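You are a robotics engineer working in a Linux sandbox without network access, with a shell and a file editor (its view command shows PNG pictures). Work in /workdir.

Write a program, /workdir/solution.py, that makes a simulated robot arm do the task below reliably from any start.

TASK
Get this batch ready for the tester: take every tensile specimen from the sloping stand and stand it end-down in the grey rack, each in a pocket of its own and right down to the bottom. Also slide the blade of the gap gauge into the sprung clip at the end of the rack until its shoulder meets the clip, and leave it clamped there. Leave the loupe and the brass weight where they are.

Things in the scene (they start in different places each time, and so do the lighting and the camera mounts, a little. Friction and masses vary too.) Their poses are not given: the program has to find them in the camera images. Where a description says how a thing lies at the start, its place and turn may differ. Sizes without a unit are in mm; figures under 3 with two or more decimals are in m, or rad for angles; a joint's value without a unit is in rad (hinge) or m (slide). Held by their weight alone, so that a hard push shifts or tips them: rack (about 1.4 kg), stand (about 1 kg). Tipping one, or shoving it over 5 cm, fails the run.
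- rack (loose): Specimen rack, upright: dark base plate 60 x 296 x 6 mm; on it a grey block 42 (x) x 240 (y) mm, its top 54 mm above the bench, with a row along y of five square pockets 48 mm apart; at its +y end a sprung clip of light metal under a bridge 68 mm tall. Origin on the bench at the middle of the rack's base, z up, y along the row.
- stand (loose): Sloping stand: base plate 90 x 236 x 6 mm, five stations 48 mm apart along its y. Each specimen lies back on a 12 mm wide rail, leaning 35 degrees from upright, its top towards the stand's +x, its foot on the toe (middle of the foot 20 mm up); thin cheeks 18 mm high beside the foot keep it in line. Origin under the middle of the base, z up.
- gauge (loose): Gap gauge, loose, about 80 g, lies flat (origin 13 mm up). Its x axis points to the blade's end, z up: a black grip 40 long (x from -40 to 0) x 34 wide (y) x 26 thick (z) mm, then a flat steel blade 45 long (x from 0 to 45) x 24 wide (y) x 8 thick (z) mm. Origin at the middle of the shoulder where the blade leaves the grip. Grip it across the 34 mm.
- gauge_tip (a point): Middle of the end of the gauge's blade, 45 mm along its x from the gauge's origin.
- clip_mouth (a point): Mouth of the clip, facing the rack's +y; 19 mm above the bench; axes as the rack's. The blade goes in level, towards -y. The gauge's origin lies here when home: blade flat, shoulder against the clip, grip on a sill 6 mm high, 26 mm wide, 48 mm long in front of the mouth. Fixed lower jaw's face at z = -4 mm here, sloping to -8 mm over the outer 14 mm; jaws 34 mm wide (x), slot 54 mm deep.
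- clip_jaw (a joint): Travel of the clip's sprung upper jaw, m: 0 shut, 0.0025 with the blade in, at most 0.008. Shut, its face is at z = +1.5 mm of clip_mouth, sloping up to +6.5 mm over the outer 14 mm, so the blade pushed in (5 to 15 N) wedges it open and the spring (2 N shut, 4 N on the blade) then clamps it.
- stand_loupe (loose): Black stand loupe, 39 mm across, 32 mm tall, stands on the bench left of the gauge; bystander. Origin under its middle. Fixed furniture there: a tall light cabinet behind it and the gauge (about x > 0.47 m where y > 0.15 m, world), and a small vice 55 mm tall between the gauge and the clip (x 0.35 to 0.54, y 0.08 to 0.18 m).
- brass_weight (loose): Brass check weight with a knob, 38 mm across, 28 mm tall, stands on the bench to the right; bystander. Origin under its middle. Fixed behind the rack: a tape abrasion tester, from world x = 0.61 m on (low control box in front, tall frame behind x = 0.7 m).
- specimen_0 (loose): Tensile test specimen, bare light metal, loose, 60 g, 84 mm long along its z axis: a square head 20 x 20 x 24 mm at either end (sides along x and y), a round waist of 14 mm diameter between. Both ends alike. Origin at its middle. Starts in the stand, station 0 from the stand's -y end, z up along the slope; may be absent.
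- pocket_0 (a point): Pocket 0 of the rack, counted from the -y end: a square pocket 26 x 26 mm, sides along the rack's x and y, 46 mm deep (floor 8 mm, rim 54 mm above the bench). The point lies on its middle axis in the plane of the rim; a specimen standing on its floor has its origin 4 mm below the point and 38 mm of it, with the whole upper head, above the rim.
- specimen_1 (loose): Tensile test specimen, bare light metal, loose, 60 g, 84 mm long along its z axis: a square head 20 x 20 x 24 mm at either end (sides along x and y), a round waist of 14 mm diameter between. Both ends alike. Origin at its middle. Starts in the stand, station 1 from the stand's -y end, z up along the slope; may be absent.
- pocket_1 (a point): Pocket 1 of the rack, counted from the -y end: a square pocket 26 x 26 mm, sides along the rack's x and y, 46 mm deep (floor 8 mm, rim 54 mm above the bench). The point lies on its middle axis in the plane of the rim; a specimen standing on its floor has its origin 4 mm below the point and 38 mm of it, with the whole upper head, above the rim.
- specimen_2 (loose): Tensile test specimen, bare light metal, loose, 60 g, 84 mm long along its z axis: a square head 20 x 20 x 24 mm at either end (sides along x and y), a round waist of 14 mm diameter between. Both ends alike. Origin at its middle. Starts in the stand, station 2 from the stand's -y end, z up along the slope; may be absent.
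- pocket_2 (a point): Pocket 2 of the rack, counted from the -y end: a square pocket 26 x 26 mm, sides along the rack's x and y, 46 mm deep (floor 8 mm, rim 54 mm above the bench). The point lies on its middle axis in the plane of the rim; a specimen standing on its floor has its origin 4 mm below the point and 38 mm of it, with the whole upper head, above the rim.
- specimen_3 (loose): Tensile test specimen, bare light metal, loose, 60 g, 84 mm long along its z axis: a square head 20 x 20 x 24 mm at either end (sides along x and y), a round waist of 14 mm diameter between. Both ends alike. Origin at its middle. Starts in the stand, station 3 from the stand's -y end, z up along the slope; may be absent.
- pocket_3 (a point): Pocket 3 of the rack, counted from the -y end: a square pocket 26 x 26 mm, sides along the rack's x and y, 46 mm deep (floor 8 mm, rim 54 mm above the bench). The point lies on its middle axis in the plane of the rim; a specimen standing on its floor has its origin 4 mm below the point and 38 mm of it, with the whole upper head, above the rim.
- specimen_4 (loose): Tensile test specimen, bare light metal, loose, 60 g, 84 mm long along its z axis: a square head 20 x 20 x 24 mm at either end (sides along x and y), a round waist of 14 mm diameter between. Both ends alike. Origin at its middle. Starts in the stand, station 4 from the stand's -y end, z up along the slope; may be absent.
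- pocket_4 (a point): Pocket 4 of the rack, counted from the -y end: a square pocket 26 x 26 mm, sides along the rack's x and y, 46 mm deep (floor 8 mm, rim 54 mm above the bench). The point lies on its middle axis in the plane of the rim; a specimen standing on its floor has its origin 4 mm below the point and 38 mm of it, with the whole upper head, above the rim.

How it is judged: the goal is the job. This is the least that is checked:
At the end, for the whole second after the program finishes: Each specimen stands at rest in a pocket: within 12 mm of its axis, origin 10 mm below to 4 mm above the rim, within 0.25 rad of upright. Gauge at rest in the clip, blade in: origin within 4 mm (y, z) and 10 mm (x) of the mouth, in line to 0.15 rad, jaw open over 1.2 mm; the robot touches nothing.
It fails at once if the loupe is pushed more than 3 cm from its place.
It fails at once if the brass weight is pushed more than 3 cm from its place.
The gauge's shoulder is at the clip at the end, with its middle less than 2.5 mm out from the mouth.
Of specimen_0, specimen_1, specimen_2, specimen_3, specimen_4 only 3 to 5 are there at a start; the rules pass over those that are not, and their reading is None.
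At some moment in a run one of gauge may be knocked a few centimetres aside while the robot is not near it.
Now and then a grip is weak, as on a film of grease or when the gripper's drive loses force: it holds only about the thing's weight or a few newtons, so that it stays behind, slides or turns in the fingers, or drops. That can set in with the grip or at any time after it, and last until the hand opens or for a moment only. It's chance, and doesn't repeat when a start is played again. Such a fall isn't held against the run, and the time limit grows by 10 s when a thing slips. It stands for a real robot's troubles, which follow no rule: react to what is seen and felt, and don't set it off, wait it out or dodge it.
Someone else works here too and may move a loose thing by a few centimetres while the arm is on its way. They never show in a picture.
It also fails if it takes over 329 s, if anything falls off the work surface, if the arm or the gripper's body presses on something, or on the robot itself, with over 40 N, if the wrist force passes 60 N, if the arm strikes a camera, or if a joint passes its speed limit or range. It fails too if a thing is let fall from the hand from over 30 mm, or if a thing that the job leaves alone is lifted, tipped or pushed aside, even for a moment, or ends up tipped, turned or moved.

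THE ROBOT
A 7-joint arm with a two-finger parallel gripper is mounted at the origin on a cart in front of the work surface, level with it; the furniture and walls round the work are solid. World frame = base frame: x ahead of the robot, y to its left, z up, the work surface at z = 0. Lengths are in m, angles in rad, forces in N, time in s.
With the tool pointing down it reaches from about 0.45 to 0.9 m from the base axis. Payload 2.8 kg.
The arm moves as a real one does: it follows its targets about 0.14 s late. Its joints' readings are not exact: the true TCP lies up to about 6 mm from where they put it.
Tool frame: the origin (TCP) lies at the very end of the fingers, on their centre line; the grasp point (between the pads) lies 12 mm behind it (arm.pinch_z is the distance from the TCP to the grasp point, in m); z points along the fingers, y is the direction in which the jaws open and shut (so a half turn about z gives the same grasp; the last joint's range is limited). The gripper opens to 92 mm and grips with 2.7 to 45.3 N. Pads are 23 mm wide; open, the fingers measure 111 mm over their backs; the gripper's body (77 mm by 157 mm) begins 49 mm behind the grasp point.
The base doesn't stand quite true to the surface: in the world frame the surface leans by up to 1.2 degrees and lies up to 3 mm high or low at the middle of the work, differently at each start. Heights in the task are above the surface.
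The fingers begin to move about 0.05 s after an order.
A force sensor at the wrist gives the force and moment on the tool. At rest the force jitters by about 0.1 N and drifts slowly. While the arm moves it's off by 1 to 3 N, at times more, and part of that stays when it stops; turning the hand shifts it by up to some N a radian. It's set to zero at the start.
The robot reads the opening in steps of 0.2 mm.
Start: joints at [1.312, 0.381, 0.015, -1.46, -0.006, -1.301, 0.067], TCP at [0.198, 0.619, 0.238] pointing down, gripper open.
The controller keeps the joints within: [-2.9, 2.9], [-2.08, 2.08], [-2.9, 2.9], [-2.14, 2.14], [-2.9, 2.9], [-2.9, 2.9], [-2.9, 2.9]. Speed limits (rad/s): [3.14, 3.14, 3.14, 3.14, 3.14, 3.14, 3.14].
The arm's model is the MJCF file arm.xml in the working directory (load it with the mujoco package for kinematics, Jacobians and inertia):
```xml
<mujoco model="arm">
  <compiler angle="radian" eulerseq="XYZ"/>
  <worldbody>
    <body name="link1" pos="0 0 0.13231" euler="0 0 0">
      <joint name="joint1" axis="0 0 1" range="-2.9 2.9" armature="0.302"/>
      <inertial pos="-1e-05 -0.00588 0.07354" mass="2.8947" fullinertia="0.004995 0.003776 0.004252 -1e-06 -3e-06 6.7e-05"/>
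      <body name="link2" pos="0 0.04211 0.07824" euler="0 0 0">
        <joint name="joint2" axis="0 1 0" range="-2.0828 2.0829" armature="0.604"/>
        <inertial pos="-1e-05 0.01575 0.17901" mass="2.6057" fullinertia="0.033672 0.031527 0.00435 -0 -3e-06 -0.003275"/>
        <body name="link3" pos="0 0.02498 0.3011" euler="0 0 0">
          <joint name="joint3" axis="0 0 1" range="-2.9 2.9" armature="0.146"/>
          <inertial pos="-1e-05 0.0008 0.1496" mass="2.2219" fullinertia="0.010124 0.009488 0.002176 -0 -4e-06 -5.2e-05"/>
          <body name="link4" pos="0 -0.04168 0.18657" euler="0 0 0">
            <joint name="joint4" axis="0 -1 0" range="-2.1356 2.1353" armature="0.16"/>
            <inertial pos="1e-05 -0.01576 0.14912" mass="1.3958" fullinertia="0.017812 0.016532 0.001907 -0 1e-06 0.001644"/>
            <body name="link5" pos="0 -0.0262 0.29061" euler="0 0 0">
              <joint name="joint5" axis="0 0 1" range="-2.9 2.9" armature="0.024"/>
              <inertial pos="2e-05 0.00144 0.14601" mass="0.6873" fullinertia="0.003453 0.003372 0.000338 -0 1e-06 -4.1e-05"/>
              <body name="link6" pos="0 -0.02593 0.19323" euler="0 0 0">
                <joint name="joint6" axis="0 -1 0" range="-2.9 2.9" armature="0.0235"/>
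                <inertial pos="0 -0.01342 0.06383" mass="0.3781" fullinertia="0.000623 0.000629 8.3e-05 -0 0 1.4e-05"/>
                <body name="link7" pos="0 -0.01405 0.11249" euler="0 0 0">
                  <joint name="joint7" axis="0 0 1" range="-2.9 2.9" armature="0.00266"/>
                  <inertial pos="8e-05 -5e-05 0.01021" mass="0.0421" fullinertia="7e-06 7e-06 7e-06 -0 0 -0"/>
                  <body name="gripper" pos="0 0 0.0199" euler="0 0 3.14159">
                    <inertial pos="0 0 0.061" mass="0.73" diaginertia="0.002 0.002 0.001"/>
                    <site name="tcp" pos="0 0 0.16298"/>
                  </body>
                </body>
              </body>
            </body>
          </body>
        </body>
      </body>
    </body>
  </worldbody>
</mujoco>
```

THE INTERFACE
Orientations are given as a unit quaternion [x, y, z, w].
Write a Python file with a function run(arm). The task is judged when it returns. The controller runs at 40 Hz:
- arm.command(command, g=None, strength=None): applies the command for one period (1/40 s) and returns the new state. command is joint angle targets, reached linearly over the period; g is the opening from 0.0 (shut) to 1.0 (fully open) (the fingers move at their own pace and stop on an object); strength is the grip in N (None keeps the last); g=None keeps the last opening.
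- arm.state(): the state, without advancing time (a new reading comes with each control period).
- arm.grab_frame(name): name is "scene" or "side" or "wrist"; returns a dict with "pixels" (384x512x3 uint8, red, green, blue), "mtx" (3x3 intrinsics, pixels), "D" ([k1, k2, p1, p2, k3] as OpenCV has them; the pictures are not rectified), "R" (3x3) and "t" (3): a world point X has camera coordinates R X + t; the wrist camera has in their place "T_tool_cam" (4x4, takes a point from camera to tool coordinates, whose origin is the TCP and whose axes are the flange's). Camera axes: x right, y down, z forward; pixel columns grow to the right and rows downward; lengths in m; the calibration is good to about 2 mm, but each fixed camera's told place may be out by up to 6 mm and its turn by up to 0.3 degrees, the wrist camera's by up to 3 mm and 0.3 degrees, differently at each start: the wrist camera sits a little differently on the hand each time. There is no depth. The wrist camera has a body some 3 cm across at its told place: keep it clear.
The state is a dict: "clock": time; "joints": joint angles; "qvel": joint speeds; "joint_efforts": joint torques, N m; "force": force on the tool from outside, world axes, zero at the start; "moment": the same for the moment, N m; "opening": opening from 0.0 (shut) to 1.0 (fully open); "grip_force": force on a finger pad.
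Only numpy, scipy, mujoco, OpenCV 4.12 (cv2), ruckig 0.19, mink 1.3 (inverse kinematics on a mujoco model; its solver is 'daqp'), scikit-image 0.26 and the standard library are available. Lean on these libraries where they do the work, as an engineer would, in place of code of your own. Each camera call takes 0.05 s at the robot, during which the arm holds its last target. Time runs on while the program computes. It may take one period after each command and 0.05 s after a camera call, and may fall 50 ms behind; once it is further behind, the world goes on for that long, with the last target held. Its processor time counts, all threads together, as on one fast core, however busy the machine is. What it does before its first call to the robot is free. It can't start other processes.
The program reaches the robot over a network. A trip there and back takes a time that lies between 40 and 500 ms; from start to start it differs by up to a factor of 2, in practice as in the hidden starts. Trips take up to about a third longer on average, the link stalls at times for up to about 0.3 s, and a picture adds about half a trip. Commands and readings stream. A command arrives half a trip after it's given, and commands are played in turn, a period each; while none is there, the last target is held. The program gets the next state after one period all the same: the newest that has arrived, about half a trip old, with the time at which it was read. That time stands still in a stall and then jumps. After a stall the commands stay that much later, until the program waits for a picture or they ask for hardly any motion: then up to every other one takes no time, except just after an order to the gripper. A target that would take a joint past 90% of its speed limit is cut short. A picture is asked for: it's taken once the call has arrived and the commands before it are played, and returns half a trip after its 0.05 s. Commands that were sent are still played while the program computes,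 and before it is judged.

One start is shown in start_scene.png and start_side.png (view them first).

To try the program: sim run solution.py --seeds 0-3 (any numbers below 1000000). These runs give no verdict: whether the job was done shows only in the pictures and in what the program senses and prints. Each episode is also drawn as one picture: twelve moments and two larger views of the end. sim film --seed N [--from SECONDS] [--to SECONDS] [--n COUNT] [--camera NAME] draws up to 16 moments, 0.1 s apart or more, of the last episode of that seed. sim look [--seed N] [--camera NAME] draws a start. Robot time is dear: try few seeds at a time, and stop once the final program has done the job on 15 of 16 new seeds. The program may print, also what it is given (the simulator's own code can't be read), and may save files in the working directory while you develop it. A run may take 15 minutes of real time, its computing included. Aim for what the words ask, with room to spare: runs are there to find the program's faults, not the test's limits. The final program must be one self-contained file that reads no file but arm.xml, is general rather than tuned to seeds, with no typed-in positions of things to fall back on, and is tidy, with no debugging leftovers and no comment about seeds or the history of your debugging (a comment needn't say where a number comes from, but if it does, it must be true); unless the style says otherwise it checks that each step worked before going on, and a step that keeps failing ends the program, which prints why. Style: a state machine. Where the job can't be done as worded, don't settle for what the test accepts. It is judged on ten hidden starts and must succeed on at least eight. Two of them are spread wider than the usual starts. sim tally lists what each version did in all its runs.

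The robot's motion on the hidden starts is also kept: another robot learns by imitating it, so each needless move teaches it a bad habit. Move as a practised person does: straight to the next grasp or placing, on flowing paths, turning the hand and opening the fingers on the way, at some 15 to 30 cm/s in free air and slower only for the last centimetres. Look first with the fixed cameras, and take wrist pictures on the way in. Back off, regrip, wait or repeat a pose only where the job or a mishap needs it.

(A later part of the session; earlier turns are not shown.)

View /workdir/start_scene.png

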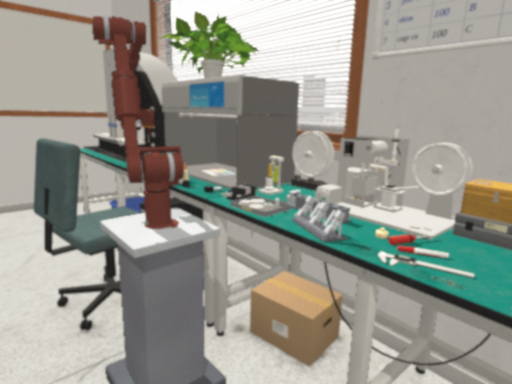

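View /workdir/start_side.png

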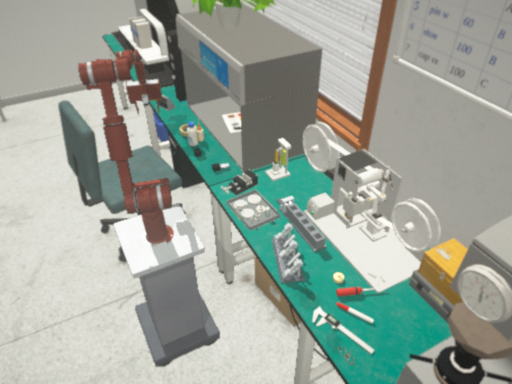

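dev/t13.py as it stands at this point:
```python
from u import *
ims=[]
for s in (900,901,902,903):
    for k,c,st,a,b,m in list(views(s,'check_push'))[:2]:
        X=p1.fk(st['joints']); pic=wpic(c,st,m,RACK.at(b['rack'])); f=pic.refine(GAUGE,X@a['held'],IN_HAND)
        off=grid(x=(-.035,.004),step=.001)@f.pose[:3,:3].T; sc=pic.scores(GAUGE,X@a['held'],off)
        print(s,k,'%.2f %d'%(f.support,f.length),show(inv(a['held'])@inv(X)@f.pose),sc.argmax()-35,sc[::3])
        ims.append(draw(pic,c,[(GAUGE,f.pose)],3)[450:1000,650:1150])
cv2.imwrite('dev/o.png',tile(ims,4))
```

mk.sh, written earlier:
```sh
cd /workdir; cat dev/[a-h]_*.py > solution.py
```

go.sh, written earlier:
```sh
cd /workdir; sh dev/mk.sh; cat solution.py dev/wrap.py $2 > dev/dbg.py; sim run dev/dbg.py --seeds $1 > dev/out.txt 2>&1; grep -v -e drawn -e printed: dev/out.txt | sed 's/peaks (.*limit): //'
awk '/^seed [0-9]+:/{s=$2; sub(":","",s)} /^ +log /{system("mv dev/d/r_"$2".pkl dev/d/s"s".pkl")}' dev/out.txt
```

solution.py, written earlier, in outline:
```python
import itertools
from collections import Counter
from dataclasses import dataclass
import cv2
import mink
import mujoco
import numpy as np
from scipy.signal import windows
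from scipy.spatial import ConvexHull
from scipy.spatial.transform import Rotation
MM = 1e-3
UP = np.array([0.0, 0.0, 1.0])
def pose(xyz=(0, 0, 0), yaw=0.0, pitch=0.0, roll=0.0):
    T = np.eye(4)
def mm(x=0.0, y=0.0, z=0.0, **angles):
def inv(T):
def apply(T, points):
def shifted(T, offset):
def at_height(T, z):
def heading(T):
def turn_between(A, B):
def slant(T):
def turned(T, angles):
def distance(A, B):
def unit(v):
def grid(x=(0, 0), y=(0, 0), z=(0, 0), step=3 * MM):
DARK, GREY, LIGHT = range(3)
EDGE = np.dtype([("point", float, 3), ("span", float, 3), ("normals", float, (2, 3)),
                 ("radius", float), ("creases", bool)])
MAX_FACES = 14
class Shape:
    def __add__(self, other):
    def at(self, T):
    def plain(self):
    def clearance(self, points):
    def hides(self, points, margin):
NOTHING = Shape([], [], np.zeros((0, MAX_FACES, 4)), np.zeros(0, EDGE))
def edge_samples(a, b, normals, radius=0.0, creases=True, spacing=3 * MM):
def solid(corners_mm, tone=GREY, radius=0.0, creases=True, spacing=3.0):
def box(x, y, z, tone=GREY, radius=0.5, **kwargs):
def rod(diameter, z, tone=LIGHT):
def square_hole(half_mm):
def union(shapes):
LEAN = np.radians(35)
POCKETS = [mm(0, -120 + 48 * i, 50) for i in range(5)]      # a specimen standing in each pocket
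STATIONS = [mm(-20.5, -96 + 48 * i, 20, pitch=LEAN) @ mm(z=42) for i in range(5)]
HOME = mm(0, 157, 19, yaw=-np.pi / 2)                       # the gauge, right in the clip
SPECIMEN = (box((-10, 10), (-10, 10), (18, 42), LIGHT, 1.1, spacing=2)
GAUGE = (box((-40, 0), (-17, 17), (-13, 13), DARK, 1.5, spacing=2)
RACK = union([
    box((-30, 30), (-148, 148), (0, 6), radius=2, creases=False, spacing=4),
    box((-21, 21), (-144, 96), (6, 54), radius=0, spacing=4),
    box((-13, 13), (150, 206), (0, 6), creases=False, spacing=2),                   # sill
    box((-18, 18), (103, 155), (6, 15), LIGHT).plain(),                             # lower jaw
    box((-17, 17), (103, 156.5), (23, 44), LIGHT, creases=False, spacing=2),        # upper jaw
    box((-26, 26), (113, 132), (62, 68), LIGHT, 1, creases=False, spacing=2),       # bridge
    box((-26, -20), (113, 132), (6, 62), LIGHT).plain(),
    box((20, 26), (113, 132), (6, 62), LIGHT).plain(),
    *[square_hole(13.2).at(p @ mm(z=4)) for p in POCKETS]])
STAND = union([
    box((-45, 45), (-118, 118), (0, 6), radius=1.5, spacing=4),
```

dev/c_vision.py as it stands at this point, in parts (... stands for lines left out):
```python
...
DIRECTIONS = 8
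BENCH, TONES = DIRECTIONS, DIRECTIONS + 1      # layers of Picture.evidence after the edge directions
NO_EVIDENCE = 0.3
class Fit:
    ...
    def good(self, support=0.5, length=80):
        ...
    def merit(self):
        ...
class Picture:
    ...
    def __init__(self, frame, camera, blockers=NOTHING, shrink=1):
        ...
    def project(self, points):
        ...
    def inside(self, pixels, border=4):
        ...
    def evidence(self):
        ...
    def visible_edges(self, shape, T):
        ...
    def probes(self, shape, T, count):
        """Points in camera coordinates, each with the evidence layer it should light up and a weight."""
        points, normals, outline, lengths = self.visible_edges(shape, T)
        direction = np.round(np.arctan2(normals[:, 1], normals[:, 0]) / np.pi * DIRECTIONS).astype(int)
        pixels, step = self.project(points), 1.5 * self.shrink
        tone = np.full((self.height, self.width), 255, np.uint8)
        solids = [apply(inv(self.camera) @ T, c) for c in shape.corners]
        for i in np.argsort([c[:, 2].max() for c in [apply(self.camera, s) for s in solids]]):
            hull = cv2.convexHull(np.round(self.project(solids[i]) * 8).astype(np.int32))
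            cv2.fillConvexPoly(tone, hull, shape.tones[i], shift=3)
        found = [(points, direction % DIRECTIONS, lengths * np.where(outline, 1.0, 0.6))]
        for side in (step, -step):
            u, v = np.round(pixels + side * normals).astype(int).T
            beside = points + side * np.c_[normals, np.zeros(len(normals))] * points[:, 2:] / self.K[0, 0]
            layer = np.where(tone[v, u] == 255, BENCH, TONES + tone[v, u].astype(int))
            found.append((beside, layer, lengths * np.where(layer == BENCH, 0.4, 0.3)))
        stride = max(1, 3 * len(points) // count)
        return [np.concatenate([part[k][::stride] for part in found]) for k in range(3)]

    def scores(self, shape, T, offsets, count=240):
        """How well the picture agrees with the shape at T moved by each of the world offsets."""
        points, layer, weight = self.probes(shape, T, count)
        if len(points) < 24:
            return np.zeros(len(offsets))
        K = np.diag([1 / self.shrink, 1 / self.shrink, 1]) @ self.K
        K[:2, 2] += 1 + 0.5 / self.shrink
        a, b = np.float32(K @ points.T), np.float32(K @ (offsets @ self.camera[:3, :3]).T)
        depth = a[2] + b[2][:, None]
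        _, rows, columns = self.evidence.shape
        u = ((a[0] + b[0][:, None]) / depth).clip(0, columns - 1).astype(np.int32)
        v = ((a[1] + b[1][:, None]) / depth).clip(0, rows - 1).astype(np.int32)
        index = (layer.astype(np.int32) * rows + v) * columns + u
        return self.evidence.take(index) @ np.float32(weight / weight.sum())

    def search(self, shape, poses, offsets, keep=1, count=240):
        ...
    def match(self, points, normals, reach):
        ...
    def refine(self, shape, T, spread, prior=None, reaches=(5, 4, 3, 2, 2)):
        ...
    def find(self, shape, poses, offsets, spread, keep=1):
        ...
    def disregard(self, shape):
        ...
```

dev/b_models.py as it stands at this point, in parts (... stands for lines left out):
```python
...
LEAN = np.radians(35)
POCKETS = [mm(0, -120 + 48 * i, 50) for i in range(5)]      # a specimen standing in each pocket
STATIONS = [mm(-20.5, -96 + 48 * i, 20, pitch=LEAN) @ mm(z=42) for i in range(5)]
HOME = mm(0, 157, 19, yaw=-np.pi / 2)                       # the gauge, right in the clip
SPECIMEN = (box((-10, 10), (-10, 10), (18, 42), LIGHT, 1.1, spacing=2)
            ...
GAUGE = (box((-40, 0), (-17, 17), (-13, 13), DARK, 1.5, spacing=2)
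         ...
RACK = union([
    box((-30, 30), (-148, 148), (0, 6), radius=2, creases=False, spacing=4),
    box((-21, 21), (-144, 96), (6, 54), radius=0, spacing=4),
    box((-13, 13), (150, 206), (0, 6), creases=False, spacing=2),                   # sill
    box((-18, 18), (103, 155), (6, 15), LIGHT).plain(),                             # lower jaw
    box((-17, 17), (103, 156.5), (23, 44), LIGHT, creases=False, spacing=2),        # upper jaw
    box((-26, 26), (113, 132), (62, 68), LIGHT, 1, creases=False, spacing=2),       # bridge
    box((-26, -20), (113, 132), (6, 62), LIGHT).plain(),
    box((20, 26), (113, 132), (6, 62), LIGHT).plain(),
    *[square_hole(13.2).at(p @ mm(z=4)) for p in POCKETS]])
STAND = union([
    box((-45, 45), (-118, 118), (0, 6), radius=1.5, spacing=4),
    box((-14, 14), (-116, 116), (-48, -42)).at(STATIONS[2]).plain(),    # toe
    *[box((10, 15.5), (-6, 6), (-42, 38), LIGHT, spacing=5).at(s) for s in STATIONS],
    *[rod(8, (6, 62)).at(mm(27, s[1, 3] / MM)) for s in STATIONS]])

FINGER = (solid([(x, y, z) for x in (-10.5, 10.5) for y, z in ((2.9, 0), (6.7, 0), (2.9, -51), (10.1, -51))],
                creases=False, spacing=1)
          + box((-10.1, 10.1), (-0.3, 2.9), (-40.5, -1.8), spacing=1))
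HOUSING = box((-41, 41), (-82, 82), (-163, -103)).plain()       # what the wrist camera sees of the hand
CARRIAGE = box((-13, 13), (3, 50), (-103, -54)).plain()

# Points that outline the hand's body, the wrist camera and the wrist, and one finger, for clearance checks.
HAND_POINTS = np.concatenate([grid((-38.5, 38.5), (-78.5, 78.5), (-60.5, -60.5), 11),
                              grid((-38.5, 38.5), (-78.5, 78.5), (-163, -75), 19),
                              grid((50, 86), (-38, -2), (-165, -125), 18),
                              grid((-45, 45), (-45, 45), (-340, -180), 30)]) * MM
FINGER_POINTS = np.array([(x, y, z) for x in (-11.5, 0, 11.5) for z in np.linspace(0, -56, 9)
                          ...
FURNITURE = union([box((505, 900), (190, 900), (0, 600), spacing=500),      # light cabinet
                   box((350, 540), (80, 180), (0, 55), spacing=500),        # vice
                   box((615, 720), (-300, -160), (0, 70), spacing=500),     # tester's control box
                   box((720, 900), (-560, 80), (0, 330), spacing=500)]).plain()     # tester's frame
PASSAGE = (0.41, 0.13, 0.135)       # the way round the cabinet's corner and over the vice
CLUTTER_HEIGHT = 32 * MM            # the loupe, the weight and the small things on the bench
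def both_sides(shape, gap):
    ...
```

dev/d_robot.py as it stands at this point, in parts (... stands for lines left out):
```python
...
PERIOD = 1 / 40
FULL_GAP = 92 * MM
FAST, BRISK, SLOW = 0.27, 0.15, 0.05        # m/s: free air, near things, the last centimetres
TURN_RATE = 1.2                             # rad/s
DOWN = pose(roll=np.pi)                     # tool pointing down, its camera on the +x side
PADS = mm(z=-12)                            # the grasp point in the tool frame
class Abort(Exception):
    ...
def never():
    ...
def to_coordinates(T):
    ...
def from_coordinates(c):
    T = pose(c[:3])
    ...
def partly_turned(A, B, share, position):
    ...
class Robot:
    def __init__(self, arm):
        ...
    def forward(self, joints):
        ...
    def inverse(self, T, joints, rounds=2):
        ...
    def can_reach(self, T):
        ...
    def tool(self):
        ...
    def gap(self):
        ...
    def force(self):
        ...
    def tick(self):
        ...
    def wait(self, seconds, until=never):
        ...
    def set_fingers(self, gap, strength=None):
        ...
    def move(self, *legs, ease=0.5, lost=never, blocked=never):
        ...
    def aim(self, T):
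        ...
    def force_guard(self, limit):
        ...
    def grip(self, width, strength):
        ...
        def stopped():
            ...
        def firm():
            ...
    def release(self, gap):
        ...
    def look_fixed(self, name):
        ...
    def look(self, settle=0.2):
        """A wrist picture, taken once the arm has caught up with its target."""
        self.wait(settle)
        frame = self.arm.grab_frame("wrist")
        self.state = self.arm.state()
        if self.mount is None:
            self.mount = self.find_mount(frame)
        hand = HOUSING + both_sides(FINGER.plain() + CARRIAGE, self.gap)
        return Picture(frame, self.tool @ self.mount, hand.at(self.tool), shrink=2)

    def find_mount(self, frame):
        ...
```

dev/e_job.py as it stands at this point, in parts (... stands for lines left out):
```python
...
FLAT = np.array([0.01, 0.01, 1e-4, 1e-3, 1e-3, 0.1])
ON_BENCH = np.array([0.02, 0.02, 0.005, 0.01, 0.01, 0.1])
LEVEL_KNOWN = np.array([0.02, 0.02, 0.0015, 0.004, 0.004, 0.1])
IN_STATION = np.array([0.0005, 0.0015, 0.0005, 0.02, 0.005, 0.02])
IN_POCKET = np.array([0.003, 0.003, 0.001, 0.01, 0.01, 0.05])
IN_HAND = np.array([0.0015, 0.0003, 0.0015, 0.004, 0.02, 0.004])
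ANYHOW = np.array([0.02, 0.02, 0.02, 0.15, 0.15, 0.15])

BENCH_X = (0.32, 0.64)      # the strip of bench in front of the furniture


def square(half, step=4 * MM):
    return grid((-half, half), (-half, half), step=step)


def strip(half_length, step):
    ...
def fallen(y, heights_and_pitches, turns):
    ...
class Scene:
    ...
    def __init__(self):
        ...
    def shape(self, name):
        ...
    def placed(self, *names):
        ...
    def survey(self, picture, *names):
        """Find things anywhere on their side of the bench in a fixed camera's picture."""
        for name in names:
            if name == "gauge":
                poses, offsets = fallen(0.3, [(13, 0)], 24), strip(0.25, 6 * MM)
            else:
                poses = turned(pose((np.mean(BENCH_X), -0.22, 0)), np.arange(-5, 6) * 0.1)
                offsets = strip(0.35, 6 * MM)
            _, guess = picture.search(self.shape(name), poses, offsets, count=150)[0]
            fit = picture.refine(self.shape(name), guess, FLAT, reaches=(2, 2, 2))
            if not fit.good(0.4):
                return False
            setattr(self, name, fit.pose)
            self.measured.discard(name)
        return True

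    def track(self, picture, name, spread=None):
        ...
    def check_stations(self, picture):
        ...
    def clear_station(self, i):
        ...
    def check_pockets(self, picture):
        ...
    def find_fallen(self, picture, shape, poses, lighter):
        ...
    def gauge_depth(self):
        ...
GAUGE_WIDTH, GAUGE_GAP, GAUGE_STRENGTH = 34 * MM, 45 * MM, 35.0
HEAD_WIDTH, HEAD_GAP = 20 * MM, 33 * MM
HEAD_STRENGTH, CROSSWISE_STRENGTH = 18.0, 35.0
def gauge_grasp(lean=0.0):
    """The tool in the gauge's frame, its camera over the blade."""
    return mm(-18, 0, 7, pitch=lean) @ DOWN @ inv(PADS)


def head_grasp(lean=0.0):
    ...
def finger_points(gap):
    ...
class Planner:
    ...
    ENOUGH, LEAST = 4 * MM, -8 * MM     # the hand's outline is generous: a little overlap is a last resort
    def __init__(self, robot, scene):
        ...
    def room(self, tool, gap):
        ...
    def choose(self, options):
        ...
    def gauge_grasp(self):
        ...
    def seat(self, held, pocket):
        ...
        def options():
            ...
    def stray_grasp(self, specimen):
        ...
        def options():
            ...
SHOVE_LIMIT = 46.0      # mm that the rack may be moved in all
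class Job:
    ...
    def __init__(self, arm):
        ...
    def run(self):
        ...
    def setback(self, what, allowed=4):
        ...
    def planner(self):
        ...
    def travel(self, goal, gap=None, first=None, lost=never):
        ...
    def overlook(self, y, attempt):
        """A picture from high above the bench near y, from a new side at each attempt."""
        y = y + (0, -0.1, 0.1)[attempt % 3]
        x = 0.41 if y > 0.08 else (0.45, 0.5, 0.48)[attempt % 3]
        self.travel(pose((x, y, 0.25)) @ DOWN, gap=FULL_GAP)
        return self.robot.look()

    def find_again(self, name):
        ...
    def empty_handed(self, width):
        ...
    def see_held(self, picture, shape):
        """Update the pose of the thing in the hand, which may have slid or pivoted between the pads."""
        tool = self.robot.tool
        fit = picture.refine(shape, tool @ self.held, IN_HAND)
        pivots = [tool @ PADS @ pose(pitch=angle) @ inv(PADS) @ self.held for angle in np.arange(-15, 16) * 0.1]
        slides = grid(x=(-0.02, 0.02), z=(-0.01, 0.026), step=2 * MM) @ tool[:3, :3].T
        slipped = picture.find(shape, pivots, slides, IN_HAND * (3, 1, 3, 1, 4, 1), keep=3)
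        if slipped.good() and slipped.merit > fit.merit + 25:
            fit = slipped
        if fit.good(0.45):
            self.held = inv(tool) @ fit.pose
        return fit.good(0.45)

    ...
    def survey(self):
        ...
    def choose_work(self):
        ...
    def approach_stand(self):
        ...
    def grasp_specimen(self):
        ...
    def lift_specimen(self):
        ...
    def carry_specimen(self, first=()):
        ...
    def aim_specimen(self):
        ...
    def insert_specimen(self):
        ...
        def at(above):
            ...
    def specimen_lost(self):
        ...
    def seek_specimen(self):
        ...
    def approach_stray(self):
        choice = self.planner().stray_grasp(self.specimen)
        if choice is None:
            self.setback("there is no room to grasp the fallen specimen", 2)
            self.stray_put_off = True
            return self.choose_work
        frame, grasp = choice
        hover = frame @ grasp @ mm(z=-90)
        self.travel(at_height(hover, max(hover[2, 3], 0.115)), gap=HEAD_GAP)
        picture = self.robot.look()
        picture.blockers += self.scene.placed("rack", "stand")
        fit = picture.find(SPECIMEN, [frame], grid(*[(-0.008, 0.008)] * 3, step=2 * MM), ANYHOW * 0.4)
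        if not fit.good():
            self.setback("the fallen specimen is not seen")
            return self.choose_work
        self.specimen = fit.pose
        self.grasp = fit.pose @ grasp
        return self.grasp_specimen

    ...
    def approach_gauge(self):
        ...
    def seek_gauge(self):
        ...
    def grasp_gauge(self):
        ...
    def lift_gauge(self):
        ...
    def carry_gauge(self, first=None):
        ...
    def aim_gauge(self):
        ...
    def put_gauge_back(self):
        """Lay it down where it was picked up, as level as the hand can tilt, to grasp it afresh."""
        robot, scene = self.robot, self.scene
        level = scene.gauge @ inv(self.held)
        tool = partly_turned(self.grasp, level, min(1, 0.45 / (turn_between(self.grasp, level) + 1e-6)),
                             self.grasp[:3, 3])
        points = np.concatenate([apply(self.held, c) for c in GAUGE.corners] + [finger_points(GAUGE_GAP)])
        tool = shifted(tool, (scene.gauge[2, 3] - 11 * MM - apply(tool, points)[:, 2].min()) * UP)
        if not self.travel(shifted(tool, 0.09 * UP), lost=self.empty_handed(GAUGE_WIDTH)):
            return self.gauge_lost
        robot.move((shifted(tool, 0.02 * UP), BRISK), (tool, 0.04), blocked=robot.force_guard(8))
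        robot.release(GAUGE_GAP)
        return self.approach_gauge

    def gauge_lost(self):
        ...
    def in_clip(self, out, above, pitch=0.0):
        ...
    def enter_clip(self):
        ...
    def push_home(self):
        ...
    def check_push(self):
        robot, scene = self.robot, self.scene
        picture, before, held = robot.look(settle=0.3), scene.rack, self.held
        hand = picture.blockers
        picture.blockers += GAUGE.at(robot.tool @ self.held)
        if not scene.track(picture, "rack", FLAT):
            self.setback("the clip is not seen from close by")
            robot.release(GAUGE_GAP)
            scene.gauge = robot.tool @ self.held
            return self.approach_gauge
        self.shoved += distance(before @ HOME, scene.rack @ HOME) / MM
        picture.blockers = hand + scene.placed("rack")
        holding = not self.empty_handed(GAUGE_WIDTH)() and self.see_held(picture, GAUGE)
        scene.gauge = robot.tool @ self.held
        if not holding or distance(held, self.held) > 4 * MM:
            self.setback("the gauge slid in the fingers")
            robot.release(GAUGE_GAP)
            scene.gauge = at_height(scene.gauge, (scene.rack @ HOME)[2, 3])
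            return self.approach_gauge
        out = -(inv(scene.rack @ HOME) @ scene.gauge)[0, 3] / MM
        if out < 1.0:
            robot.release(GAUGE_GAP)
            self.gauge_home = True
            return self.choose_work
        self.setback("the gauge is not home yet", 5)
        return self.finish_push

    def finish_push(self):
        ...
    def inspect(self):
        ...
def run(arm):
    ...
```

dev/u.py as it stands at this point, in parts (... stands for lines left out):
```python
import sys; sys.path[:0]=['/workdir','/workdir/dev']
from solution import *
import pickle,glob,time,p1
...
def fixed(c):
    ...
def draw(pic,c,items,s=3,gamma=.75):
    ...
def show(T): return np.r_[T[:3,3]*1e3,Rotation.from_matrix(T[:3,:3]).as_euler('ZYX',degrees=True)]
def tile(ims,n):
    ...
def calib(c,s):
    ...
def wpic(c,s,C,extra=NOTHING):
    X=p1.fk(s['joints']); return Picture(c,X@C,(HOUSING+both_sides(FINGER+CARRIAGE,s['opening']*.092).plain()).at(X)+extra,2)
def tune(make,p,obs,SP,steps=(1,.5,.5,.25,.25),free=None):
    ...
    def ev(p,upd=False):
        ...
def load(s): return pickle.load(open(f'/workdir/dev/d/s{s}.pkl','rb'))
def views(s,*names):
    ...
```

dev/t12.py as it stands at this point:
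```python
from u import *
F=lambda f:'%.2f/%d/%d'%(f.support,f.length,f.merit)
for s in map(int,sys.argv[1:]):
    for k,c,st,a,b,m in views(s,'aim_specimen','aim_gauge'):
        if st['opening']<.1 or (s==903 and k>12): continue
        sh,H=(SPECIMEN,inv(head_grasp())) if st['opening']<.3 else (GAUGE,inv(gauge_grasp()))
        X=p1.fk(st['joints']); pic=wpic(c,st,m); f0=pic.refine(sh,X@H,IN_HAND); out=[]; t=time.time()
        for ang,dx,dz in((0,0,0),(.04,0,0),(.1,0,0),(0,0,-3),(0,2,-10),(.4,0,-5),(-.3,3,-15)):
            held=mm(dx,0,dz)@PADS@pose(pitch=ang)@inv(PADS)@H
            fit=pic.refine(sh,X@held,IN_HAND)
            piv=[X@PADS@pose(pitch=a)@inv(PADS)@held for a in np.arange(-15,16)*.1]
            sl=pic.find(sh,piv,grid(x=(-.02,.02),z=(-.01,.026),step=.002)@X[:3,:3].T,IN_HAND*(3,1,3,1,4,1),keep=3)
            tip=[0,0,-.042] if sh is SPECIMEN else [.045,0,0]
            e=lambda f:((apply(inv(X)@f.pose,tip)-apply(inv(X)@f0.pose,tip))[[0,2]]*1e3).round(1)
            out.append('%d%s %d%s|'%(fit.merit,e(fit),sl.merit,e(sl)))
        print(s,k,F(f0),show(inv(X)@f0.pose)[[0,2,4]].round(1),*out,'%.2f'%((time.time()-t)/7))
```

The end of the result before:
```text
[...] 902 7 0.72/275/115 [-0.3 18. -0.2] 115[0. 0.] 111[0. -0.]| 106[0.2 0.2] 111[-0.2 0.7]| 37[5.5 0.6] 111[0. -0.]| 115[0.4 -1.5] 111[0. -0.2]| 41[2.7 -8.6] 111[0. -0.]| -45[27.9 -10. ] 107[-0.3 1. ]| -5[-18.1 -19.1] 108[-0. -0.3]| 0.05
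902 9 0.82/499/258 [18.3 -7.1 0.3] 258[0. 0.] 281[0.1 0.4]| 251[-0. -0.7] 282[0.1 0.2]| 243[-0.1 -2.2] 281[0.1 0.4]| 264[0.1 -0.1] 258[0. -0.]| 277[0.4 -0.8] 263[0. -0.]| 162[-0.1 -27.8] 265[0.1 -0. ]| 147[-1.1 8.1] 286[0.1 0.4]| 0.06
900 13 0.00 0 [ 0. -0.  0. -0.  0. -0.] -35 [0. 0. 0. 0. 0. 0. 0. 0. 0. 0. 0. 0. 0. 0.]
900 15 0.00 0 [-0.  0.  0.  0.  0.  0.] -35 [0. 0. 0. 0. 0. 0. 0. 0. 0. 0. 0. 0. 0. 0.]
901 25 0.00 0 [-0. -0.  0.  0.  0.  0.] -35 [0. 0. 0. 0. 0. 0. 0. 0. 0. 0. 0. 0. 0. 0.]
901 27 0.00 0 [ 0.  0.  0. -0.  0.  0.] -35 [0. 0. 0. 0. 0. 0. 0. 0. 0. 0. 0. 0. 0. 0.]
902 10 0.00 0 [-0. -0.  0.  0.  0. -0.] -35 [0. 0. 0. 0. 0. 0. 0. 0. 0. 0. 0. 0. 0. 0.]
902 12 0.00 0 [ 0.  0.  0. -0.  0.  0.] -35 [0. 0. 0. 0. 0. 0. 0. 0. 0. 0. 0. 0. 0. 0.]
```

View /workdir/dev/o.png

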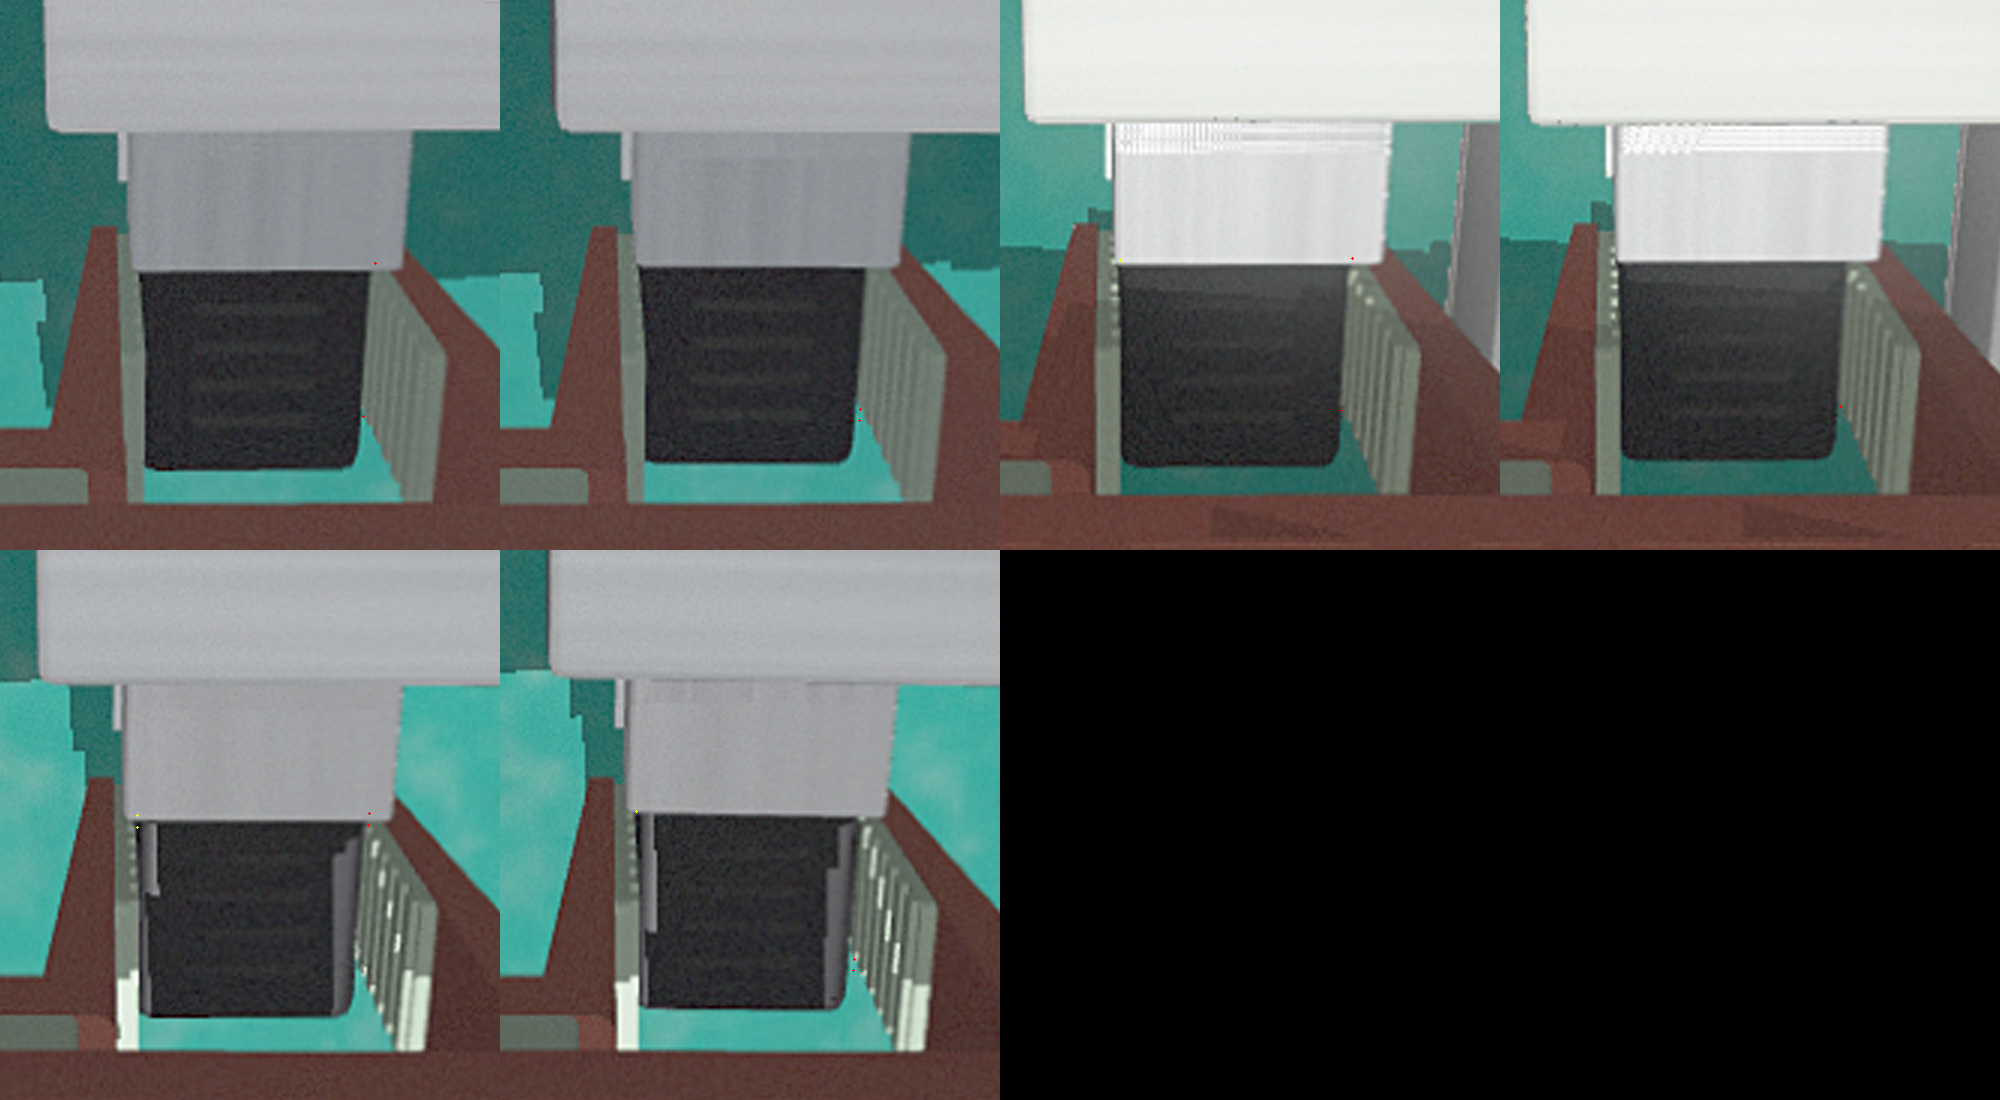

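```bash
cd /workdir; python - <<'E'
s=open('dev/c_vision.py').read()
s=s.replace('''        return self.evidence.take(index) @ np.float32(weight / weight.sum())''','''        return (self.evidence.take(index) - NO_EVIDENCE) @ np.float32(weight / np.sqrt(weight.sum()))''')
s=s.replace('''        return [np.concatenate([part[k][::stride] for part in found]) for k in range(3)]''','''        points, layers, weights = (np.concatenate([part[k][::stride] for part in found]) for k in range(3))
        return points, layers, weights * stride''')
s=s.replace("        if len(points) < 24:\n            return np.zeros(len(offsets))","        if len(points) < 24:\n            return np.full(len(offsets), -np.inf)")
open('dev/c_vision.py','w').write(s)
s=open('dev/b_models.py').read()
s=s.replace("box((-41, 41), (-82, 82), (-163, -103))","box((-38.5, 38.5), (-80, 80), (-163, -104.5))")
open('dev/b_models.py','w').write(s)
s=open('dev/d_robot.py').read()
s=s.replace("both_sides(FINGER.plain() + CARRIAGE, self.gap)","both_sides(FINGER.plain() + CARRIAGE, self.gap + 2.5 * MM)")
s=s.replace("        hand = HOUSING","        # The fingers are set a little wide, so as not to hide the edges of a thing that they hold.\n        hand = HOUSING")
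open('dev/d_robot.py','w').write(s)
s=open('dev/e_job.py').read()
s=s.replace("mm(-18, 0, 7","mm(-20, 0, 7").replace("IN_HAND * (3, 1, 3, 1, 4, 1), keep=3","IN_HAND * (3, 1, 3, 1, 4, 1), keep=4")
s=s.replace("BENCH_X = (0.32, 0.64)      # the strip of bench in front of the furniture","BENCH_X = (0.32, 0.70)      # the strip of bench in front of the tall furniture")
s=s.replace("(0.45, 0.5, 0.48)[attempt % 3]","(0.46, 0.55, 0.5)[attempt % 3]").replace("y + (0, -0.1, 0.1)[attempt % 3]","y + (0, 0.08, -0.1)[attempt % 3]")
s=s.replace('''        holding = not self.empty_handed(GAUGE_WIDTH)() and self.see_held(picture, GAUGE)
        scene.gauge = robot.tool @ self.held
        if not holding or distance(held, self.held) > 4 * MM:
''','''        slides = [robot.tool @ held @ mm(-back) for back in range(0, 42, 3)]
        fit = picture.find(GAUGE, slides, square(MM, MM), IN_HAND * (1, 1, 0.1, 1, 0.1, 1), keep=3)
        scene.gauge = fit.pose if fit.good(0.45) else robot.tool @ held
        self.held = inv(robot.tool) @ scene.gauge
        if self.empty_handed(GAUGE_WIDTH)() or distance(held, self.held) > 4 * MM:
''')
i=s.index("        level = scene.gauge @ inv(self.held)");j=s.index("        if not self.travel(shifted(tool, 0.09")
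s=s[:i]+'''        level, planner = scene.gauge @ inv(self.held), self.planner()
        points = np.concatenate([apply(self.held, c) for c in GAUGE.corners] + [finger_points(GAUGE_GAP)])

        def set_down(share):
            tool = partly_turned(self.grasp, level, share, self.grasp[:3, 3])
            tool = shifted(tool, (scene.gauge[2, 3] - 11 * MM - apply(tool, points)[:, 2].min()) * UP)
            return min(planner.room(tool, GAUGE_GAP), planner.room(shifted(tool, 0.09 * UP), GAUGE_GAP)), tool

        room, tool = planner.choose(map(set_down, np.linspace(1, 0, 11)))
        if room < 0:
            raise Abort("there is no room to lay the gauge down again")
'''+s[j:]
s=s.replace('''        if not fit.good():
            self.setback("the fallen specimen is not seen")''','''        if not fit.good() or fit.lighter < 0.3:
            self.setback("the fallen specimen is not seen")''')
open('dev/e_job.py','w').write(s)
E
sh dev/mk.sh; sed -i "s/s\['opening'\]\*.092).plain()/s['opening']*.092+.0025).plain()/" dev/u.py
sed -i 's/inv(gauge_grasp())/inv(mm(2)@gauge_grasp())/; s/keep=3/keep=4/' dev/t12.py; OMP_NUM_THREADS=1 python dev/t12.py 900 901 902 | sed 's/\[ */[/g; s/  */ /g'
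python - <<'E'
s=open('dev/t13.py').read()
i=s.index("        off=grid");j=s.index("        ims.app")
s=s[:i]+'''        for d0 in(0,9):
            f=pic.find(GAUGE,[X@a['held']@mm(d0-d) for d in range(0,42,3)],square(MM,MM),IN_HAND*(1,1,.1,1,.1,1),keep=3); print(s,k,'%.2f %d'%(f.support,f.length),show(inv(a['held'])@inv(X)@f.pose))
'''+s[j:]
open('dev/t13.py','w').write(s)
E
python dev/t13.py; sed -i 's/Fit/Fit/' dev/t1.py
cat > dev/t1.py <<'E'
from u import *
F=[pickle.load(open(f,'rb'))[0][1][1] for f in sorted(glob.glob('dev/d/p1*'))]+[pickle.load(open(f,'rb'))[1]['side'] for f in sorted(glob.glob('dev/d/p0*'))]
for c in F:
    t=time.time(); s=Scene(); print(s.survey(fixed(c),'rack','stand','gauge'),*[show(x)[[0,1,3]].round() for x in(s.rack,s.stand,s.gauge)],'%.2f'%(time.time()-t))
E
OMP_NUM_THREADS=1 python dev/t1.py
```

```text
900 2 0.74/349/152 [-0.7 18.8 -0.1] 152[0. 0.] 158[-0.2 0.5]| 152[0. 0.1] 156[-0.2 0.5]| 66[7.6 -0.2] 158[-0.2 0.5]| 155[0.2 -0.9] 156[-0.2 0.6]| 35[2.7 -9.5] 156[-0.2 0.6]| -54[28.8 -9.9] 155[-0.2 0.8]| -2[-17.7 -19.1] 155[-0.2 0.7]| 0.06
900 4 0.75/355/158 [-0.9 18.8 0.1] 158[0. 0.] 158[-0.2 0.7]| 157[0.1 0.1] 158[-0.2 0.7]| 72[6.4 -0.1] 158[-0.2 0.7]| 148[0.2 -1. ] 160[-0.2 0.6]| 12[2.5 -8.8] 162[-0.2 0.6]| -64[28.8 -10.4] 158[-0.1 0.5]| -9[-17.6 -19.2] 158[-0.2 0.7]| 0.06
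900 6 0.64/350/117 [-1. 18.9 0.1] 117[0. 0.] 125[-0.3 0.8]| 113[0.1 0. ] 123[-0.3 0.9]| 77[6.1 -0.7] 125[-0.3 0.8]| 113[0.3 -1.2] 121[-0.3 0.9]| 25[2.9 -10. ] 127[-0.3 0.8]| -45[29.4 -10.1] 123[-0.3 0.9]| -12[-16.4 -18.5] 118[-0.3 1. ]| 0.06
900 8 0.66/361/129 [-0.1 18.8 0.1] 129[0. 0.] 129[-0.1 0.3]| 121[0.1 0. ] 127[-0.1 0.3]| 56[6.1 -0.6] 129[-0.1 0.3]| 127[0.3 -1.1] 127[-0.1 0.4]| 18[2.5 -8.9] 129[-0.1 0.3]| -36[29.9 -10. ] 129[-0.1 0.6]| -29[-18. -19.1] 128[-0.1 0.4]| 0.06
900 10 0.69/350/135 [-0.9 18.8 0.2] 135[0. 0.] 140[-0.2 0.7]| 133[0.1 0.1] 135[-0.2 0.8]| 75[5.8 -0.3] 140[-0.2 0.7]| 146[0.3 -1.1] 138[-0.2 0.8]| 13[3.1 -10.8] 151[-0.3 0.9]| -18[30.4 -12. ] 138[-0.2 0.6]| -30[-18.1 -19.5] 138[-0.2 0.9]| 0.05
900 12 0.82/643/331 [17.9 -6.5 0.7] 331[0. 0.] 334[0. -0.2]| 329[0. -0.6] 331[0. -0.1]| 328[0. -1.4] 334[0. -0.2]| 330[0. -0.2] 334[0. -0.2]| 189[0.5 -7.1] 331[0. -0.1]| 91[-0.1 -26.6] 332[0. -0.2]| 167[-0.9 4.1] 330[-0. -0.6]| 0.06
900 20 0.70/629/250 [19.2 -7.2 -5.7] 250[0. 0.] 344[-0.5 4.3]| 227[0.3 -4.6] 344[-0.5 4.2]| 219[0.4 -5.8] 344[-0.5 4.3]| 219[0.2 -3.9] 344[-0.5 4.3]| 87[0.5 -9.8] 344[-0.5 4.3]| -2[-2.3 -30.4] 344[-0.5 4.3]| 142[-5. 4.1] 344[-0.5 4.3]| 0.06
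901 2 0.76/358/164 [-0.3 18.4 -0.1] 164[0. 0.] 171[-0. 0.2]| 151[0.3 0.2] 170[-0.1 0.5]| 78[5.6 0.2] 171[-0. 0.2]| 167[0.4 -1.1] 171[-0.1 0.3]| 24[3.1 -10.6] 171[-0. 0.2]| -16[29.5 -10.7] 174[-0. 0.2]| 33[-18. -18.8] 171[-0.1 0.2]| 0.05
901 3 0.77/357/167 [-0.3 18.4 -0.2] 167[0. 0.] 170[-0.1 0.3]| 169[-0. 0.2] 167[-0.2 0.7]| 99[6.6 -0.3] 170[-0.1 0.3]| 168[0.3 -1.1] 170[-0.1 0.4]| -3[3.5 -12.1] 170[-0.1 0.3]| -9[28.9 -12.9] 168[-0.1 0.4]| 51[-18. -18.8] 166[-0.2 0.6]| 0.05
901 5 0.72/359/151 [0.2 18.6 -0. ] 151[0. 0.] 150[-0.2 0.6]| 153[0.1 0.2] 150[-0.1 0.6]| 72[5.1 0.3] 150[-0.2 0.6]| 154[0.3 -1.2] 155[-0.1 0.4]| 9[3.1 -10.8] 150[-0.2 0.6]| -54[28.4 -10.1] 156[-0.1 0.4]| 22[-18.4 -19.3] 155[-0.1 0.3]| 0.05
901 7 0.75/358/161 [-0.4 18.3 0. ] 161[0. 0.] 160[-0.1 0.3]| 156[0.1 0.1] 159[-0.1 0.5]| 75[6.2 0.2] 160[-0.1 0.3]| 164[0.3 -1.2] 160[-0.1 0.2]| 3[3.1 -10.7] 160[-0.1 0.3]| -50[29.6 -11. ] 161[-0.1 0.3]| -6[-18.5 -19. ] 159[-0.2 0.6]| 0.06
901 16 0.71/360/148 [-0.4 17.6 0.1] 148[0. 0.] 154[0.1 -0.2]| 145[0.2 0.2] 148[-0. 0.1]| 91[5.4 0.5] 154[0.1 -0.2]| 163[0.2 -1. ] 156[0. -0.1]| 24[2.8 -9.8] 154[0.1 -0.2]| -15[24.8 -8.3] 156[0. -0.]| 0[-18. -17.9] 154[0.1 -0.2]| 0.05
901 24 0.82/740/383 [17.4 -5. -0.1] 383[0. 0.] 383[0. -0.1]| 387[0.1 -0.5] 383[-0. 0.2]| 353[0.1 -1.6] 383[0. -0.1]| 367[-0. -0.3] 381[0. -0.1]| 351[0.4 -1.4] 383[-0. -0.3]| 134[-0. -28.] 387[0. -0.1]| 190[-0.9 1.5] 383[-0. -0.4]| 0.06
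902 2 0.78/354/170 [-0.9 19. -0.1] 170[0. 0.] 164[-0.3 0.6]| 113[4.4 -0.1] 165[-0.2 0.6]| 102[5.5 0.3] 164[-0.3 0.6]| 167[0.3 -1.1] 160[-0.2 0.9]| 62[3.9 -13.6] 164[-0.3 0.6]| -7[29.3 -11.5] 164[-0.4 0.9]| 11[-16.4 -19.2] 164[-0.3 0.8]| 0.06
902 4 0.77/357/166 [-0.2 18.8 0. ] 166[0. 0.] 162[-0.2 0.4]| 157[0.2 0.2] 157[-0.2 0.7]| 76[5.4 0.2] 162[-0.2 0.4]| 166[0.3 -1.1] 162[-0.2 0.5]| 61[3. -10.7] 162[-0.2 0.4]| -25[30.6 -12.1] 156[-0.1 0.5]| -4[-18.2 -19.3] 162[-0.2 0.4]| 0.06
902 6 0.76/356/162 [-0.5 18.9 -0. ] 162[0. 0.] 155[-0.2 0.7]| 105[3.8 0. ] 157[-0.2 0.7]| 86[5.3 0.3] 155[-0.2 0.7]| 156[0.3 -1.1] 157[-0.2 0.8]| 73[3.2 -11. ] 155[-0.2 0.7]| 20[30.9 -12.3] 147[-0.3 1. ]| 9[-17.9 -19.5] 150[-0.3 1. ]| 0.05
902 7 0.71/345/141 [-0.9 19.3 0.3] 141[0. 0.] 140[-0.1 0.9]| 138[0.2 0.1] 140[-0.1 1.2]| 99[5.4 0.2] 140[-0.1 0.9]| 157[0.2 -1.3] 140[-0.2 1.1]| 8[4.2 -13.5] 140[-0.2 1.2]| -52[27.4 -12.1] 140[-0.2 1.1]| 10[-18.2 -19.7] 141[-0.2 1.1]| 0.06
902 9 0.83/646/343 [18.3 -6.8 0.8] 343[0. 0.] 341[0. -0.4]| 340[0. -0.5] 343[0. -0.4]| 350[0.1 -1.2] 341[0. -0.4]| 343[0. -0.2] 344[0. -0.3]| 202[0.4 -7. ] 340[0. -0.3]| 227[0.1 -27.2] 344[0. -0.3]| 202[-1. 8.1] 342[0. -0.4]| 0.06
900 13 0.97 145 [0.25 0.6  0.02 0.12 0.01 0.04]
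900 13 0.97 145 [0.27 0.58 0.03 0.11 0.01 0.04]
900 15 0.92 145 [0.11 0.81 0.01 0.01 0.   0.  ]
900 15 0.92 145 [ 0.14  0.8   0.02 -0.01  0.   -0.  ]
901 25 0.71 247 [-0.18  0.03 -0.05  0.09 -0.01 -0.1 ]
901 25 0.71 247 [-0.18  0.03 -0.05  0.09 -0.01 -0.1 ]
901 27 0.63 236 [ 0.07 -0.01 -0.05  0.09 -0.01 -0.09]
901 27 0.63 236 [ 0.07 -0.01 -0.05  0.09 -0.01 -0.09]
902 10 0.93 149 [0.15 0.67 0.03 0.11 0.01 0.05]
902 10 0.93 149 [0.15 0.67 0.03 0.11 0.01 0.05]
902 12 0.81 142 [ 0.58  0.91  0.01 -0.04 -0.   -0.  ]
902 12 0.81 142 [ 0.59  0.84  0.01 -0.06 -0.   -0.01]
Traceback (most recent call last):
  File "/workdir/dev/t1.py", line 4, in <module>
    t=time.time(); s=Scene(); print(s.survey(fixed(c),'rack','stand','gauge'),*[show(x)[[0,1,3]].round() for x in(s.rack,s.stand,s.gauge)],'%.2f'%(time.time()-t))
                                                                                ~~~~^^^
  File "/workdir/dev/u.py", line 13, in show
    def show(T): return np.r_[T[:3,3]*1e3,Rotation.from_matrix(T[:3,:3]).as_euler('ZYX',degrees=True)]
                              ~^^^^^^
TypeError: 'NoneType' object is not subscriptable
```

```bash
cd /workdir; cat > dev/t1.py <<'E'
from u import *
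import solution
F=[pickle.load(open(f,'rb'))[0][1][1] for f in sorted(glob.glob('dev/d/p1*'))]+[pickle.load(open(f,'rb'))[1]['side'] for f in sorted(glob.glob('dev/d/p0*'))]
F+=[load(s)['frames'][0][1] for s in map(int,sys.argv[1:])]
def good(f,*a): print('%.2f/%d'%(f.support,f.length),end=' '); return True
Fit.good=good
for c in F:
    t=time.time(); s=Scene(); print(s.survey(fixed(c),'rack','stand','gauge'),*[show(x)[[0,1,3]].round() for x in(s.rack,s.stand,s.gauge)],'%.2f'%(time.time()-t))
E
OMP_NUM_THREADS=1 python dev/t1.py
```

```text
0.62/337 0.63/732 0.73/64 True [ 556. -192.    3.] [ 428. -372.   -1.] [378. 310.   1.] 0.38
0.79/333 0.60/741 0.79/61 True [ 549. -253.   -5.] [ 425. -377.   -1.] [411. 317.  16.] 0.38
0.82/352 0.53/695 0.75/59 True [ 547. -302.   -4.] [ 419. -323.  -10.] [426. 404.  16.] 0.38
0.71/340 0.58/704 0.79/64 True [ 551. -235.    0.] [ 409. -349.   -7.] [412. 316. -14.] 0.38
0.71/336 0.64/718 0.79/62 True [ 565. -226.   -2.] [ 423. -374.   -4.] [416. 375. -15.] 0.41
0.70/335 0.62/728 0.74/65 True [ 560. -217.   -4.] [ 401. -402.  -10.] [412. 393. -28.] 0.44
0.81/324 0.66/710 0.75/67 True [ 558. -196.   -3.] [ 396. -348.   -9.] [385. 281. -28.] 0.42
0.79/343 0.57/756 0.67/63 True [ 545. -300.   -3.] [ 421. -384.    1.] [436. 298.   1.] 0.43
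0.76/339 0.60/707 0.79/66 True [ 551. -195.    2.] [ 407. -324.   -4.] [434. 233. -15.] 0.40
0.62/342 0.61/706 0.68/63 True [ 553. -228.    2.] [ 391. -290.   11.] [388. 377. -13.] 0.44
0.66/351 0.63/756 0.76/68 True [ 558. -267.   -4.] [ 438. -416.   -4.] [392. 274. -30.] 0.40
0.62/332 0.57/699 0.74/63 True [ 561. -224.   -3.] [ 430. -350.  -10.] [387. 334.   2.] 0.42
0.84/322 0.64/696 0.73/60 True [ 544. -179.   -3.] [ 397. -332.   -6.] [365. 315.  28.] 0.41
0.64/351 0.67/743 0.75/60 True [ 559. -229.    4.] [ 440. -397.   -6.] [417. 321.  28.] 0.40
0.73/332 0.59/744 0.75/65 True [ 548. -240.   -3.] [ 425. -355.    4.] [391. 258.   1.] 0.41
```

```bash
cd /workdir; sed -i 's/if not fit.good(0.4):/if not fit.good(0.4, 40):/' dev/e_job.py; sh dev/go.sh 0-3
```

```text
seed 0: ran (64.68 s, 2.74 s of it while the program computed)
  {'wrist_N': 6.71, 'joint_speed': 0.54}; upsets: ['gauge knocked at 45.8 s']
    30.8 s: the specimen slipped out of the hand
      push: shoved 2.0 gauge [0.8, 0.8, -0.2, 0.1, -0.1, -0.1] F [ 0.8  0.5 -2.2]
    61.2 s: not every pocket is in view
    62.2 s: not every pocket is in view
    Stopped: not every pocket is in view, 3 times.
    log 1799220482.737
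seed 1: ran (56.98 s, 2.53 s of it while the program computed)
  {'wrist_N': 7.48, 'joint_speed': 0.47}; upsets: ['gauge knocked at 37.8 s']
    8.4 s: the specimen slipped out of the hand
      push: shoved 1.6 gauge [0.0, -1.2, -0.1, -0.1, -0.1, -0.4] F [-0.8  2.7 -3.5]
    53.4 s: not every pocket is in view
    54.4 s: not every pocket is in view
    Stopped: not every pocket is in view, 3 times.
    log 1799220475.153
seed 2: ran (46.65 s, 1.84 s of it while the program computed)
  {'wrist_N': 6.01, 'joint_speed': 0.55}; upsets: ['rack was moved 19 mm at 4.5 s']
      push: shoved 1.6 gauge [0.7, -1.1, -0.1, -0.1, -0.1, -0.3] F [-0.5  1.8 -0.3]
    42.9 s: not every pocket is in view
    44.0 s: not every pocket is in view
    Stopped: not every pocket is in view, 3 times.
    log 1799220455.729
seed 3: ran (61.18 s, 2.73 s of it while the program computed)
  {'wrist_N': 8.06, 'joint_speed': 0.45}; upsets: ['rack was moved 25 mm at 3.7 s']
    40.7 s: the gauge slipped out of the hand
    49.6 s: the gauge is not home yet
      push: shoved 3.5 gauge [-1.1, -2.7, 0.1, 0.1, -0.1, -0.2] F [-0.2  0.  -2.7]
    50.5 s: the gauge is not home yet
      push: shoved 7.3 gauge [-1.4, -3.1, 0.8, 0.9, -0.0, -0.1] F [ 0.2  2.1 -3.6]
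    51.5 s: the gauge is not home yet
      push: shoved 10.9 gauge [-1.1, -3.2, 1.1, 1.0, -0.0, -0.1] F [ 0.4  2.  -3.8]
    52.5 s: the gauge is not home yet
      push: shoved 14.0 gauge [-1.0, -3.1, 1.2, 1.0, -0.1, -0.1] F [ 0.   2.2 -3.3]
    53.5 s: the gauge is not home yet
      push: shoved 17.1 gauge [-1.3, -3.1, 1.1, 1.0, -0.0, -0.1] F [ 0.3  2.1 -3.3]
      push: shoved 20.1 gauge [-0.9, -3.1, 1.0, 1.1, -0.0, -0.1] F [ 0.3  2.  -3.5]
    57.5 s: not every pocket is in view
    58.5 s: not every pocket is in view
    Stopped: not every pocket is in view, 3 times.
    log 1799220479.000
4 run
```

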